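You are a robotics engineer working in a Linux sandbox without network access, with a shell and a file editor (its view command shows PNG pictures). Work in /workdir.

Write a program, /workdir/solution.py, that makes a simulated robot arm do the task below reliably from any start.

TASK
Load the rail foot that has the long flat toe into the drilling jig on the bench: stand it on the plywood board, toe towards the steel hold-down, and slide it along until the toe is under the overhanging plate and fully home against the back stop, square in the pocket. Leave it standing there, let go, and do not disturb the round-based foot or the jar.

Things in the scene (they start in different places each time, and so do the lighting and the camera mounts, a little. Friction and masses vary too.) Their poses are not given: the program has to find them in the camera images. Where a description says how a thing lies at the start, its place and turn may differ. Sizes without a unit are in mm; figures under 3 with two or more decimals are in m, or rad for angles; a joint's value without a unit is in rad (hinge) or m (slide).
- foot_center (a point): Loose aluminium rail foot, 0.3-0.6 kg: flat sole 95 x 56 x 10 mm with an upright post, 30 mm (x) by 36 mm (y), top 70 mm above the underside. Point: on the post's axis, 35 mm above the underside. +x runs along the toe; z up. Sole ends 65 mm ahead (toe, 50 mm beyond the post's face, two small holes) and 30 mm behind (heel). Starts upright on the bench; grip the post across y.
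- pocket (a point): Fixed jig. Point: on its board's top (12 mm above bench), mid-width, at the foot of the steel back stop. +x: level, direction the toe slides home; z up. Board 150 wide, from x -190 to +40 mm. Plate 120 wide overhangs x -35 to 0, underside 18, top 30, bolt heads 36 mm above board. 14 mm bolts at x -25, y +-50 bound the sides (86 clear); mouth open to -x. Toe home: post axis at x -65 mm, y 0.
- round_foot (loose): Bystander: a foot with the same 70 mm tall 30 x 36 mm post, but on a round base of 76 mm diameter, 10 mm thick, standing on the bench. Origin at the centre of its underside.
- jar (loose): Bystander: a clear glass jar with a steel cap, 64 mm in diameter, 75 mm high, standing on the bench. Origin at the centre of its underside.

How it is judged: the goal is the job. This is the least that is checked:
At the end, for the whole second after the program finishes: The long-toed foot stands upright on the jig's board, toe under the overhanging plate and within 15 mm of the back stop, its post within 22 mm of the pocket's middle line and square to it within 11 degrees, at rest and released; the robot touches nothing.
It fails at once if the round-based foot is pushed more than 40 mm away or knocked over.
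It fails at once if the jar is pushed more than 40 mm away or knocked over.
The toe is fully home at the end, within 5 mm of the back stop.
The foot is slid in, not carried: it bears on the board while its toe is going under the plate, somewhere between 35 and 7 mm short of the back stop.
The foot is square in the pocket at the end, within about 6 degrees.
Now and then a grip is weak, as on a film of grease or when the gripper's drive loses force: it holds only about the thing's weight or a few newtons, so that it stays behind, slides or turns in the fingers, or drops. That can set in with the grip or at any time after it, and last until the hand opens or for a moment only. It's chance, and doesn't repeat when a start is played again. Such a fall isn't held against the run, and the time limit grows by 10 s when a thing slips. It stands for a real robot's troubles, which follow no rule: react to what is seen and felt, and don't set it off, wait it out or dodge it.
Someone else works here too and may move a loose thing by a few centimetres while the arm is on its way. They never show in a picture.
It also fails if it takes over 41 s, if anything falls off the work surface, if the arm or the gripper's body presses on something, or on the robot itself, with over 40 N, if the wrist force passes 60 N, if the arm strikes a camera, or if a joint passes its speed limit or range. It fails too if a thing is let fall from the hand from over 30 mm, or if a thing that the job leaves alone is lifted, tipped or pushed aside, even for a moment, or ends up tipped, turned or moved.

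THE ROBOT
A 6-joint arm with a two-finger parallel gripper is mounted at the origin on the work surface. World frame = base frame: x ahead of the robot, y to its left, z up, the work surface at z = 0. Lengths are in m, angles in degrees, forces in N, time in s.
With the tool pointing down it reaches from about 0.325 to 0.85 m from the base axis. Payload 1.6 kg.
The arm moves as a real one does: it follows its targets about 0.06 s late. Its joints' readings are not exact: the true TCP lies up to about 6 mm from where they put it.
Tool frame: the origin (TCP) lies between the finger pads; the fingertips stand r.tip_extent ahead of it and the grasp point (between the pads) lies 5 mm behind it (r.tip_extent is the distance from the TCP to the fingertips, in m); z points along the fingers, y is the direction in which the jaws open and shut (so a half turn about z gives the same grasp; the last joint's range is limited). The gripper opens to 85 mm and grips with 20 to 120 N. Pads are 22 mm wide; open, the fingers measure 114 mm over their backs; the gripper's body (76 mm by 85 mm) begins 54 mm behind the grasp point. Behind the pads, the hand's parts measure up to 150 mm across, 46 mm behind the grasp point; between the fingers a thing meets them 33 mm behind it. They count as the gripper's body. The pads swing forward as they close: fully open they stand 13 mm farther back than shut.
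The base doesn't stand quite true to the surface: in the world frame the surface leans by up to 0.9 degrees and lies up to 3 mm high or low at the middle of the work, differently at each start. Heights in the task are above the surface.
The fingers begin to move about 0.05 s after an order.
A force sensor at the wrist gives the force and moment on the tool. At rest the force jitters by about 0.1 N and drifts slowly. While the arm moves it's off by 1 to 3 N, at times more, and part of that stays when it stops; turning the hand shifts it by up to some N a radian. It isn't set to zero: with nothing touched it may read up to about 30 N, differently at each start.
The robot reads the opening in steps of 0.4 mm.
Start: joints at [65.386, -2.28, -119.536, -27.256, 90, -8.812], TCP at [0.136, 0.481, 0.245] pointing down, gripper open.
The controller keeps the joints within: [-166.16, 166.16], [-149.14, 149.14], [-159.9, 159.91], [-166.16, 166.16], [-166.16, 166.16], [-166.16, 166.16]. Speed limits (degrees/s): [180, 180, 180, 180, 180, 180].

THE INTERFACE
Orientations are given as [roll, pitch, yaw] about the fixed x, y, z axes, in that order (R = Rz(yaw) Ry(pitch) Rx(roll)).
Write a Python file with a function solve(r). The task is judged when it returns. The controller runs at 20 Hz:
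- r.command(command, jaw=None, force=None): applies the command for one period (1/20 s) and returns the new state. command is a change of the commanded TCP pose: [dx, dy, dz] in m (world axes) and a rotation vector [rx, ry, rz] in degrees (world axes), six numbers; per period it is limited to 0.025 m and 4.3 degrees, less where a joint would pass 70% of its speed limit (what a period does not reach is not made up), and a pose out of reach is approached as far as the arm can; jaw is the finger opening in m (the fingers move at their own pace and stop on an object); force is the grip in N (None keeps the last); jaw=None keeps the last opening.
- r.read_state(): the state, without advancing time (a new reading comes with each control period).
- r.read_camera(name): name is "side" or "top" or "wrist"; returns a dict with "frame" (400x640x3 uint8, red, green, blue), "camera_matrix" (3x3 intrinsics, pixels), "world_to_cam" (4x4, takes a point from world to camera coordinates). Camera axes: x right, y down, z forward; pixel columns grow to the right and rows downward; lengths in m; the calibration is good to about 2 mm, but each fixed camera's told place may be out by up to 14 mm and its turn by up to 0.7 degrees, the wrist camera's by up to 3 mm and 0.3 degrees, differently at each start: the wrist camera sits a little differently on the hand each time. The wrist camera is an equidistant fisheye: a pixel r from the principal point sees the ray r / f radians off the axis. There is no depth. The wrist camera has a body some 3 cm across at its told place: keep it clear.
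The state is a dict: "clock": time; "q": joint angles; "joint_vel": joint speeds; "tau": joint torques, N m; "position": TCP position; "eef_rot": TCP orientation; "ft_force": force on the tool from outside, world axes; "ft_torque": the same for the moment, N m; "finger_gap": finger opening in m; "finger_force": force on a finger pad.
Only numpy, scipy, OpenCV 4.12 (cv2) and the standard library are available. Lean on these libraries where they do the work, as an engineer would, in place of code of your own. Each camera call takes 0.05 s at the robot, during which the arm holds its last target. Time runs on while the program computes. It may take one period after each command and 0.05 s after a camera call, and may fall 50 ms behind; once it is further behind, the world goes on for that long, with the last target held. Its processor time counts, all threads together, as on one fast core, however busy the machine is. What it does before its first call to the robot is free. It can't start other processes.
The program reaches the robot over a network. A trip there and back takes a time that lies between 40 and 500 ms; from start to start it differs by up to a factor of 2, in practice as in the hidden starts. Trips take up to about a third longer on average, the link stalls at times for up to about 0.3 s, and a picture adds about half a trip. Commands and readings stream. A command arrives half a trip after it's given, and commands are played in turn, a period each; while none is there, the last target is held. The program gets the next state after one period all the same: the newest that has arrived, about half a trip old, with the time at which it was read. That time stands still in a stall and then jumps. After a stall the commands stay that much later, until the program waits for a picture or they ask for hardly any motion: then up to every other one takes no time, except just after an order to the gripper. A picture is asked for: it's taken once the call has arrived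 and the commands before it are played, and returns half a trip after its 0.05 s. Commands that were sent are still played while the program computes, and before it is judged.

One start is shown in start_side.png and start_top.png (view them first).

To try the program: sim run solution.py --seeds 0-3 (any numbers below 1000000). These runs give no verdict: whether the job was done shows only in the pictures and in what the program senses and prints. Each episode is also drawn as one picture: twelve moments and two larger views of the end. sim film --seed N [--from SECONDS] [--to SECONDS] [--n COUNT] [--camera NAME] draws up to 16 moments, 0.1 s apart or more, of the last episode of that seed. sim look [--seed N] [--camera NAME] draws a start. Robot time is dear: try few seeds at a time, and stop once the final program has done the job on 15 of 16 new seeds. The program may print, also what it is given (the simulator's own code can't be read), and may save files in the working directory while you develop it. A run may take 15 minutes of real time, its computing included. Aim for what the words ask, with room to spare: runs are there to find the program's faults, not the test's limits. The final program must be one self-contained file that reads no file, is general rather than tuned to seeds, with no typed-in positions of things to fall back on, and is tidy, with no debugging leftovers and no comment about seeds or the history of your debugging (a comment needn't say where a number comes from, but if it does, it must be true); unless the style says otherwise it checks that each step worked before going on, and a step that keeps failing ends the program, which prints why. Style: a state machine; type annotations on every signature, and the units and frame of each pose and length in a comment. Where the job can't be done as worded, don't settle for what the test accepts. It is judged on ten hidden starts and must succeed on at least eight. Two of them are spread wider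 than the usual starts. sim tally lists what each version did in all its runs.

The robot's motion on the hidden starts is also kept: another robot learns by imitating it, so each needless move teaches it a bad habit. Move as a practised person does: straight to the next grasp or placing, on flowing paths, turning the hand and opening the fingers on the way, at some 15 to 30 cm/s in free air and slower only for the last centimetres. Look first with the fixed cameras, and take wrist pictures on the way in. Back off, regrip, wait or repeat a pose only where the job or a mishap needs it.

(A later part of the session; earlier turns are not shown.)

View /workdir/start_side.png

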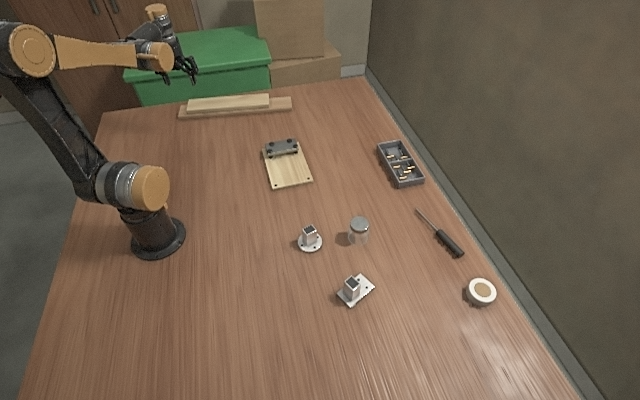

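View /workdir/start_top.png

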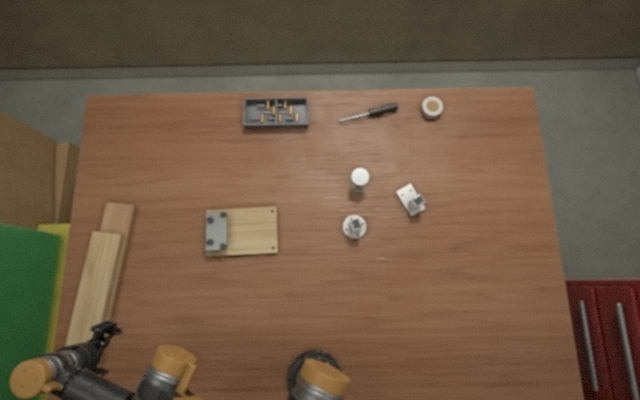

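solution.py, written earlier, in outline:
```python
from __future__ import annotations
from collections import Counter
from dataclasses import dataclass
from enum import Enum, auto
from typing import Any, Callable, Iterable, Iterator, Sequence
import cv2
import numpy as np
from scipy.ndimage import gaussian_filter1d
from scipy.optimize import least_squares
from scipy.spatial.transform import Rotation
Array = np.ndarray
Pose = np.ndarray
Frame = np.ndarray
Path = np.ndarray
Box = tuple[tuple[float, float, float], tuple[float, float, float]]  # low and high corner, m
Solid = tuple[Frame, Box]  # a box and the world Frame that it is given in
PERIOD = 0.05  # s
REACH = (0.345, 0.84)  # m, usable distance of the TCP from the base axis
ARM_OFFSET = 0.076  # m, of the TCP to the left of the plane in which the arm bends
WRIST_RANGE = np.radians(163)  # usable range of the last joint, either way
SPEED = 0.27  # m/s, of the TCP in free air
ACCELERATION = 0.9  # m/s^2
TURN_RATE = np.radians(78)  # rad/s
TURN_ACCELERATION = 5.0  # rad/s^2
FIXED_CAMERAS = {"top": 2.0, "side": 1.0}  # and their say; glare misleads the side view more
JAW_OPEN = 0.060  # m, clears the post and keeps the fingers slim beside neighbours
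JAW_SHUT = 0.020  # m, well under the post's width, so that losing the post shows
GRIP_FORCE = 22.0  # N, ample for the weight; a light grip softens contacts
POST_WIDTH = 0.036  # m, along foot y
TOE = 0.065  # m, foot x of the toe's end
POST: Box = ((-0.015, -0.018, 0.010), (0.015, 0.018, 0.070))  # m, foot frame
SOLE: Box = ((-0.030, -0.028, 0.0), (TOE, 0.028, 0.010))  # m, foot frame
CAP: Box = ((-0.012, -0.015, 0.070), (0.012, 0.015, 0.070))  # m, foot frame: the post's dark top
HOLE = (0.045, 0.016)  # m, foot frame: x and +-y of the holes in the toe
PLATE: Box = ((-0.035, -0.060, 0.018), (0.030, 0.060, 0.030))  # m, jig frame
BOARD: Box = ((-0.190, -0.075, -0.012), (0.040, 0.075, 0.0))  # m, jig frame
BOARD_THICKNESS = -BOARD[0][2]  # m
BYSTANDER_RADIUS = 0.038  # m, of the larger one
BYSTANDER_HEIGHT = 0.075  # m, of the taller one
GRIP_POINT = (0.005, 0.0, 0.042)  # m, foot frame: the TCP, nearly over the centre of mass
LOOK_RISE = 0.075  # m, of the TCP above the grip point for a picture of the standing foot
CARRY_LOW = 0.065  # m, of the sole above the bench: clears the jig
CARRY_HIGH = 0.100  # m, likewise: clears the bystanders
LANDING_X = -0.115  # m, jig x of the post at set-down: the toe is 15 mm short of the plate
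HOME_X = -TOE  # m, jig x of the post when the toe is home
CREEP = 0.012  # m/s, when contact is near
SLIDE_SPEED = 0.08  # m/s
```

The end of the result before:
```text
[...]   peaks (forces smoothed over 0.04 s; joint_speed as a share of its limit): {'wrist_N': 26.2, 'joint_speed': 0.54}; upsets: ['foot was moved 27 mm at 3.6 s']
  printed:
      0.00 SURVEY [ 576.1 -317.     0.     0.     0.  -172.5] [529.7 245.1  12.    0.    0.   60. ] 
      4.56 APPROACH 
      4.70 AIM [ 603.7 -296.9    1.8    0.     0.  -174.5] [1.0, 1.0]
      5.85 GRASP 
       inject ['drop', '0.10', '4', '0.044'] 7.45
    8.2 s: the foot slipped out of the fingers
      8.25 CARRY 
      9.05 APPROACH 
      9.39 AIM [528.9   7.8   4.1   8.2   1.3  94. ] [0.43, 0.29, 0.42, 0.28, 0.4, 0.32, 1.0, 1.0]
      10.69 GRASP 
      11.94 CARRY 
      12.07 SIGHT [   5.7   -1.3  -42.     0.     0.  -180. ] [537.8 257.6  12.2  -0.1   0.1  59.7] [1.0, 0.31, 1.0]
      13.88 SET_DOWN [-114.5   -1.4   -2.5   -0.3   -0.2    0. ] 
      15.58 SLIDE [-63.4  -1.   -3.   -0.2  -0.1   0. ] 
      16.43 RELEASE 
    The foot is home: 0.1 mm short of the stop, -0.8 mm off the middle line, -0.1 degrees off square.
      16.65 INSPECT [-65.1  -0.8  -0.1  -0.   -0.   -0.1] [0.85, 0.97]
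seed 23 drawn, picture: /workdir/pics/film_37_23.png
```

```bash
cd /workdir; python3 -m pyflakes solution.py 2>/dev/null; sim run solution.py --seeds 100-103; sim run solution.py --seeds 104-107
```

```text
seed 100: ran (11.97 s, 0.54 s of it while the program computed)
  peaks (forces smoothed over 0.04 s; joint_speed as a share of its limit): {'wrist_N': 23.44, 'joint_speed': 0.3}
  printed:
    The foot is home: 1.1 mm short of the stop, -2.1 mm off the middle line, -0.3 degrees off square.
seed 101: ran (14.61 s, 0.57 s of it while the program computed)
  peaks (forces smoothed over 0.04 s; joint_speed as a share of its limit): {'wrist_N': 17.39, 'joint_speed': 0.24}
  printed:
    The foot is home: 0.5 mm short of the stop, -0.7 mm off the middle line, -0.6 degrees off square.
seed 102: ran (12.31 s, 0.57 s of it while the program computed)
  peaks (forces smoothed over 0.04 s; joint_speed as a share of its limit): {'wrist_N': 21.49, 'joint_speed': 0.35}; upsets: ['foot was moved 26 mm at 3.1 s']
  printed:
    The foot is home: 0.8 mm short of the stop, -1.2 mm off the middle line, 0.1 degrees off square.
seed 103: ran (13.41 s, 0.6 s of it while the program computed)
  peaks (forces smoothed over 0.04 s; joint_speed as a share of its limit): {'wrist_N': 10.13, 'joint_speed': 0.57}; upsets: ['foot was moved 18 mm at 3.6 s']
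  printed:
    The foot is home: -0.0 mm short of the stop, -1.2 mm off the middle line, 0.0 degrees off square.
seed 100 drawn, picture: /workdir/pics/film_41_100.png
seed 101 drawn, picture: /workdir/pics/film_41_101.png
seed 102 drawn, picture: /workdir/pics/film_41_102.png
seed 103 drawn, picture: /workdir/pics/film_41_103.png
4 run
seed 104: ran (12.18 s, 0.54 s of it while the program computed)
  peaks (forces smoothed over 0.04 s; joint_speed as a share of its limit): {'wrist_N': 30.92, 'joint_speed': 0.35}
  printed:
    The foot is home: 0.9 mm short of the stop, -1.3 mm off the middle line, -0.4 degrees off square.
seed 105: ran (12.96 s, 0.7 s of it while the program computed)
  peaks (forces smoothed over 0.04 s; joint_speed as a share of its limit): {'wrist_N': 14.14, 'joint_speed': 0.25}; upsets: ['foot was moved 29 mm at 3.8 s']
  printed:
    The foot is home: 2.1 mm short of the stop, -1.0 mm off the middle line, -0.1 degrees off square.
seed 106: ran (13.16 s, 0.57 s of it while the program computed)
  peaks (forces smoothed over 0.04 s; joint_speed as a share of its limit): {'wrist_N': 16.93, 'joint_speed': 0.51}
  printed:
    The foot is home: 0.3 mm short of the stop, -0.6 mm off the middle line, -0.3 degrees off square.
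seed 107: ran (12.36 s, 0.58 s of it while the program computed)
  peaks (forces smoothed over 0.04 s; joint_speed as a share of its limit): {'wrist_N': 12.43, 'joint_speed': 0.26}
  printed:
    The foot is home: 0.7 mm short of the stop, -1.6 mm off the middle line, 0.9 degrees off square.
seed 104 drawn, picture: /workdir/pics/film_45_104.png
seed 105 drawn, picture: /workdir/pics/film_45_105.png
seed 106 drawn, picture: /workdir/pics/film_45_106.png
seed 107 drawn, picture: /workdir/pics/film_45_107.png
4 run
```

View /workdir/pics/film_45_105.png

```bash
cd /workdir; sim run solution.py --seeds 108-111; sim run solution.py --seeds 112-115; sim tally | tail -3
```

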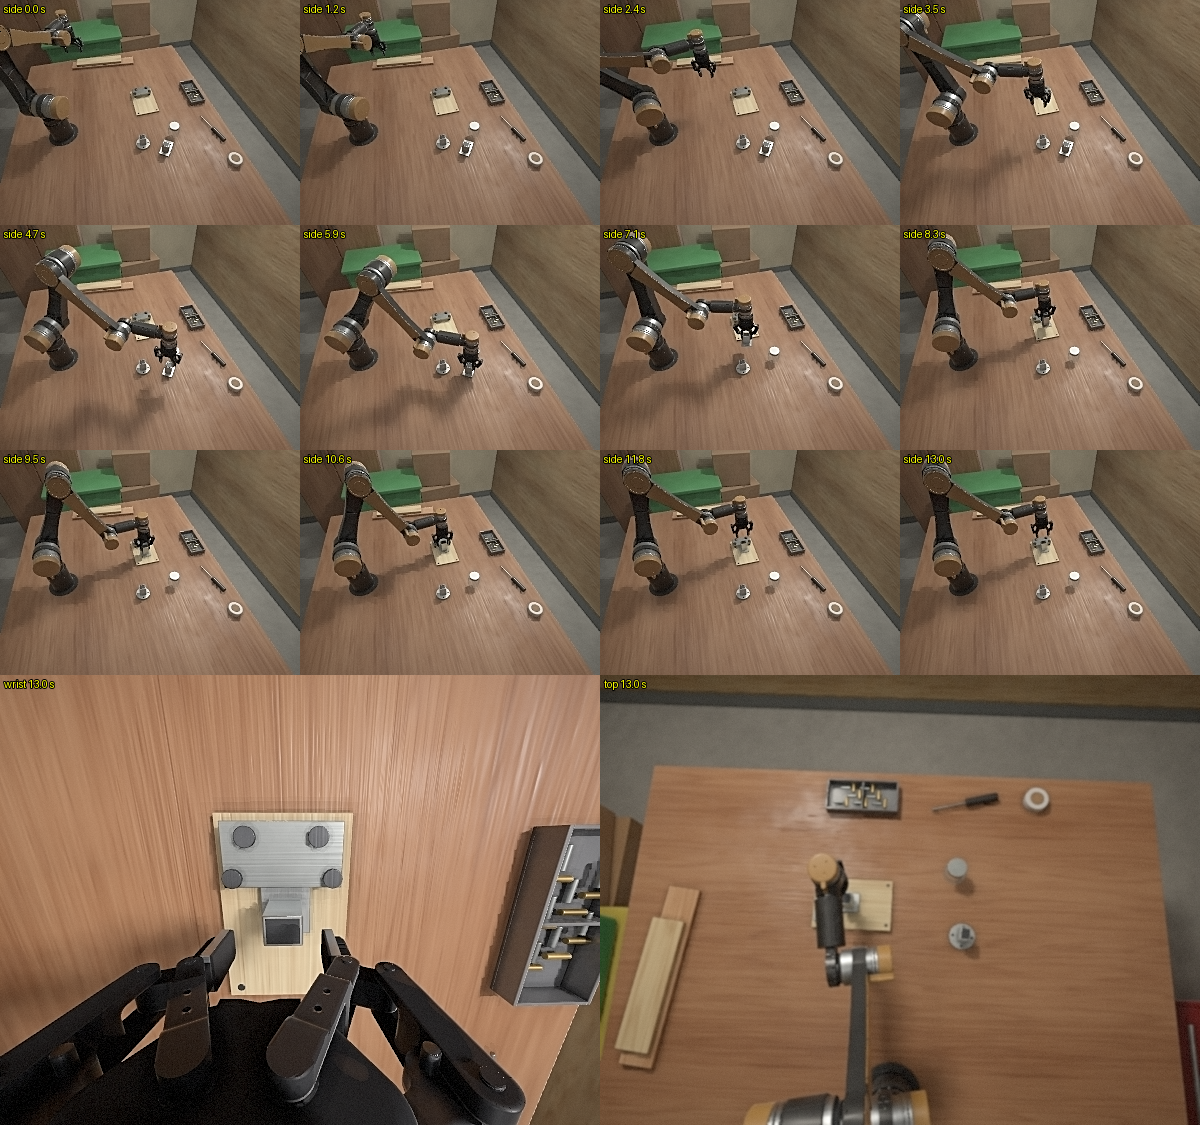

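```text
seed 108: ran (13.47 s, 0.49 s of it while the program computed)
  peaks (forces smoothed over 0.04 s; joint_speed as a share of its limit): {'wrist_N': 18.65, 'joint_speed': 0.56}; upsets: ['foot was moved 27 mm at 3.4 s']
  printed:
    The foot is home: 0.2 mm short of the stop, -1.7 mm off the middle line, -0.1 degrees off square.
seed 109: ran (12.72 s, 0.56 s of it while the program computed)
  peaks (forces smoothed over 0.04 s; joint_speed as a share of its limit): {'wrist_N': 21.11, 'joint_speed': 0.26}
  printed:
    The foot is home: 0.6 mm short of the stop, -0.4 mm off the middle line, -0.6 degrees off square.
seed 110: ran (12.47 s, 0.56 s of it while the program computed)
  peaks (forces smoothed over 0.04 s; joint_speed as a share of its limit): {'wrist_N': 16.51, 'joint_speed': 0.52}
  printed:
    The foot is home: -0.3 mm short of the stop, -0.4 mm off the middle line, 0.2 degrees off square.
seed 111: ran (13.07 s, 0.5 s of it while the program computed)
  peaks (forces smoothed over 0.04 s; joint_speed as a share of its limit): {'wrist_N': 11.54, 'joint_speed': 0.25}
  printed:
    The foot is home: -0.7 mm short of the stop, -1.3 mm off the middle line, 0.3 degrees off square.
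seed 108 drawn, picture: /workdir/pics/film_49_108.png
seed 109 drawn, picture: /workdir/pics/film_49_109.png
seed 110 drawn, picture: /workdir/pics/film_49_110.png
seed 111 drawn, picture: /workdir/pics/film_49_111.png
4 run
seed 112: ran (12.29 s, 0.57 s of it while the program computed)
  peaks (forces smoothed over 0.04 s; joint_speed as a share of its limit): {'wrist_N': 24.22, 'joint_speed': 0.5}
  printed:
    The foot is home: -0.1 mm short of the stop, 0.5 mm off the middle line, -0.2 degrees off square.
seed 113: ran (12.47 s, 0.57 s of it while the program computed)
  peaks (forces smoothed over 0.04 s; joint_speed as a share of its limit): {'wrist_N': 11.19, 'joint_speed': 0.33}
  printed:
    The foot is home: -0.5 mm short of the stop, -2.2 mm off the middle line, -0.3 degrees off square.
seed 114: ran (11.85 s, 0.52 s of it while the program computed)
  peaks (forces smoothed over 0.04 s; joint_speed as a share of its limit): {'wrist_N': 16.65, 'joint_speed': 0.35}
  printed:
    The foot is home: 0.4 mm short of the stop, -0.3 mm off the middle line, 0.2 degrees off square.
seed 115: ran (12.34 s, 0.57 s of it while the program computed)
  peaks (forces smoothed over 0.04 s; joint_speed as a share of its limit): {'wrist_N': 10.24, 'joint_speed': 0.34}
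  printed:
    The foot is home: 1.1 mm short of the stop, -0.3 mm off the middle line, -0.1 degrees off square.
seed 112 drawn, picture: /workdir/pics/film_53_112.png
seed 113 drawn, picture: /workdir/pics/film_53_113.png
seed 114 drawn, picture: /workdir/pics/film_53_114.png
seed 115 drawn, picture: /workdir/pics/film_53_115.png
4 run
version 7, dev/fuse.py: 1 runs, on seeds 11; peak wrist force 36 N, highest fall 0 mm, largest shift of a thing to be left alone 0 mm
version 8, dev/odd.py: 1 runs, on seeds 26; peak wrist force 14 N, highest fall 0 mm, largest shift of a thing to be left alone 0 mm
version 9, solution.py as it stands: 16 runs, on seeds 100-115; peak wrist force 31 N, highest fall 0 mm, largest shift of a thing to be left alone 0 mm
```

```bash
cd /workdir; python3 - <<'EOF'
import cv2,glob,numpy as np,ast,pickle,sys
ims=[cv2.imread(glob.glob(f'pics/film_*_{s}.png')[0])[690:1030,130:470] for s in range(100,116)]
cv2.imwrite('pics/ends.png',np.vstack([np.hstack(ims[i:i+4]) for i in range(0,16,4)]))
t=ast.parse(open('solution.py').read())
print('unannotated:',[n.name for n in ast.walk(t) if isinstance(n,ast.FunctionDef) and (n.returns is None or any(a.annotation is None and a.arg!='self' for a in n.args.args+([n.args.vararg] if n.args.vararg else [])))])
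sys.path.insert(0,'.'); import solution as S
o=[]
for fn in sorted(glob.glob('data/[cdj]_*.pkl')):
    d=pickle.load(open(fn,'rb')); last=d['shots'][-1]; tare=d['shots'][-2]['state']['ft_force'][2]; R=S.frame(last['jig'])[:3,0]
    L=[l[3] for l in d['log'] if l[0]=='SLIDE']; x=np.array([s['position']@R for s in L]); k=(x[-1]-x<.035)&(x[-1]-x>.007)
    o.append(round(float(min(s['ft_force'][2]-tare for s,kk in zip(L,k) if kk)),1))
print('least bearing force 35..7 mm short:',o)
EOF
grep -n -i -E 'seed|debug|open\(|pickle' solution.py; wc -l solution.py
```

View /workdir/pics/ends.png

```text
unannotated: []
least bearing force 35..7 mm short: [8.0, 8.9, 8.3, 7.6, 6.8, 4.7, 8.4, 6.3, 7.6, 7.4, 7.7, 5.7, 6.5]
1055 solution.py
```

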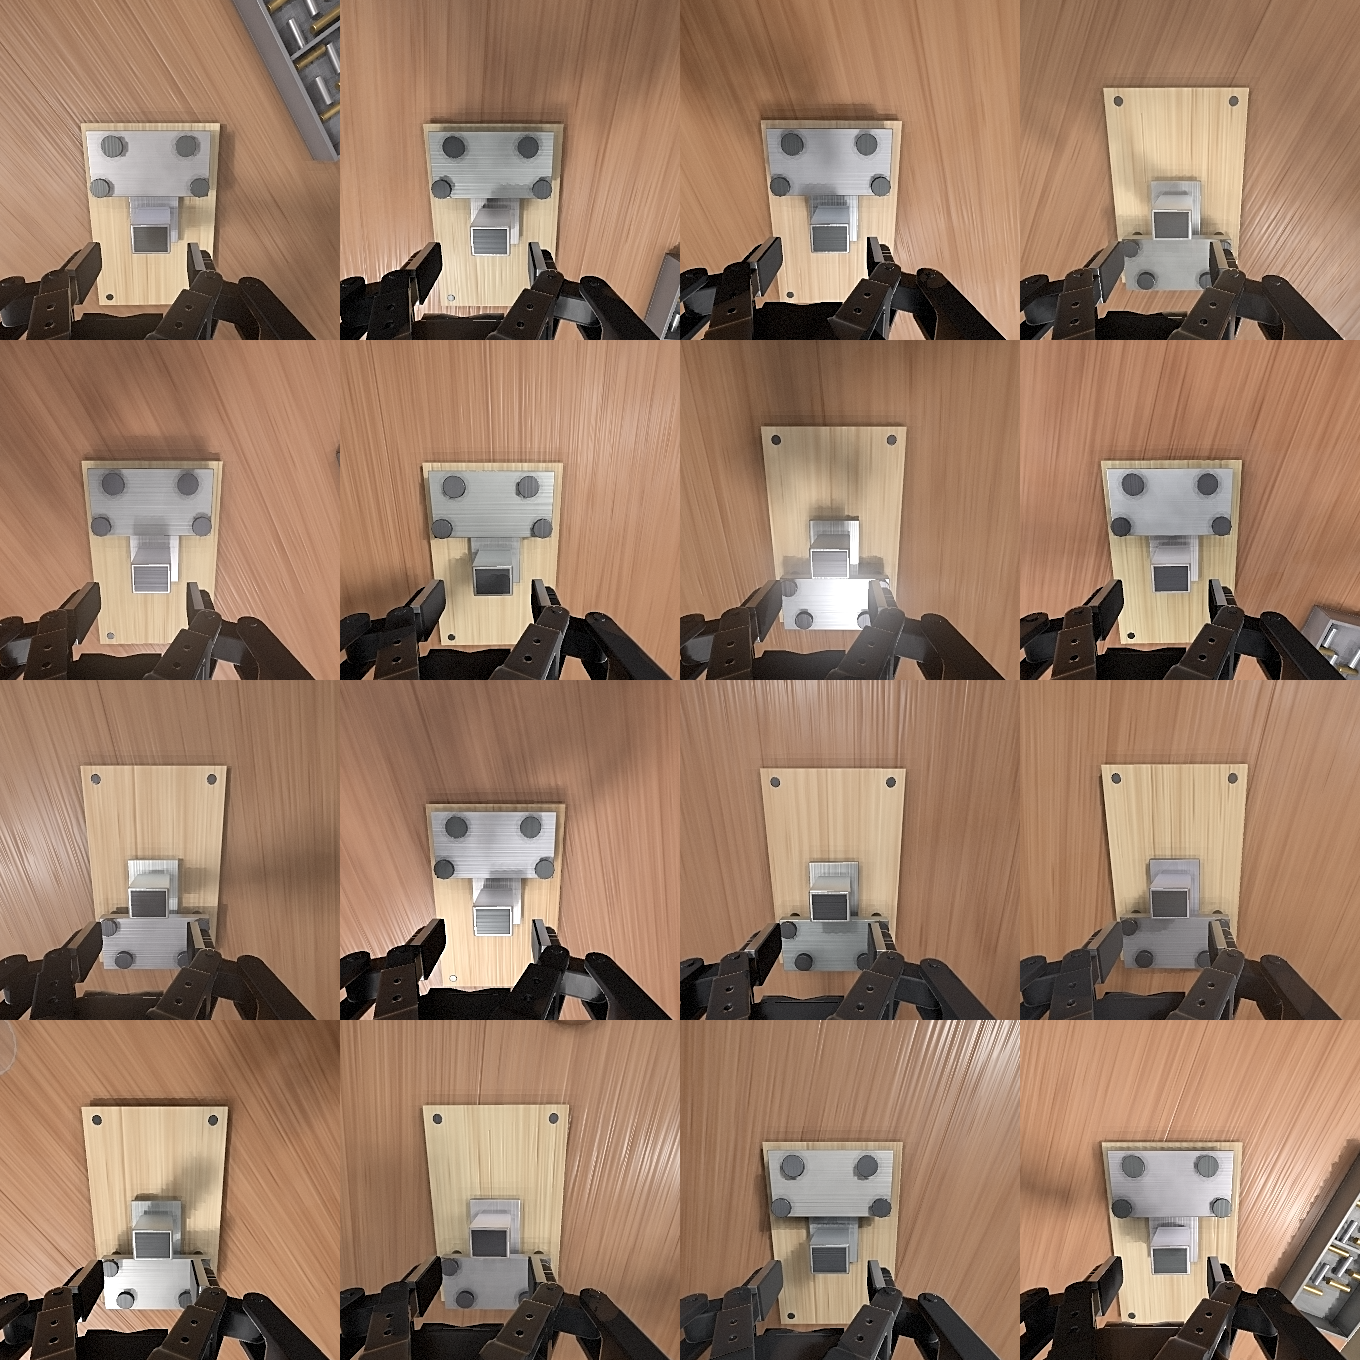

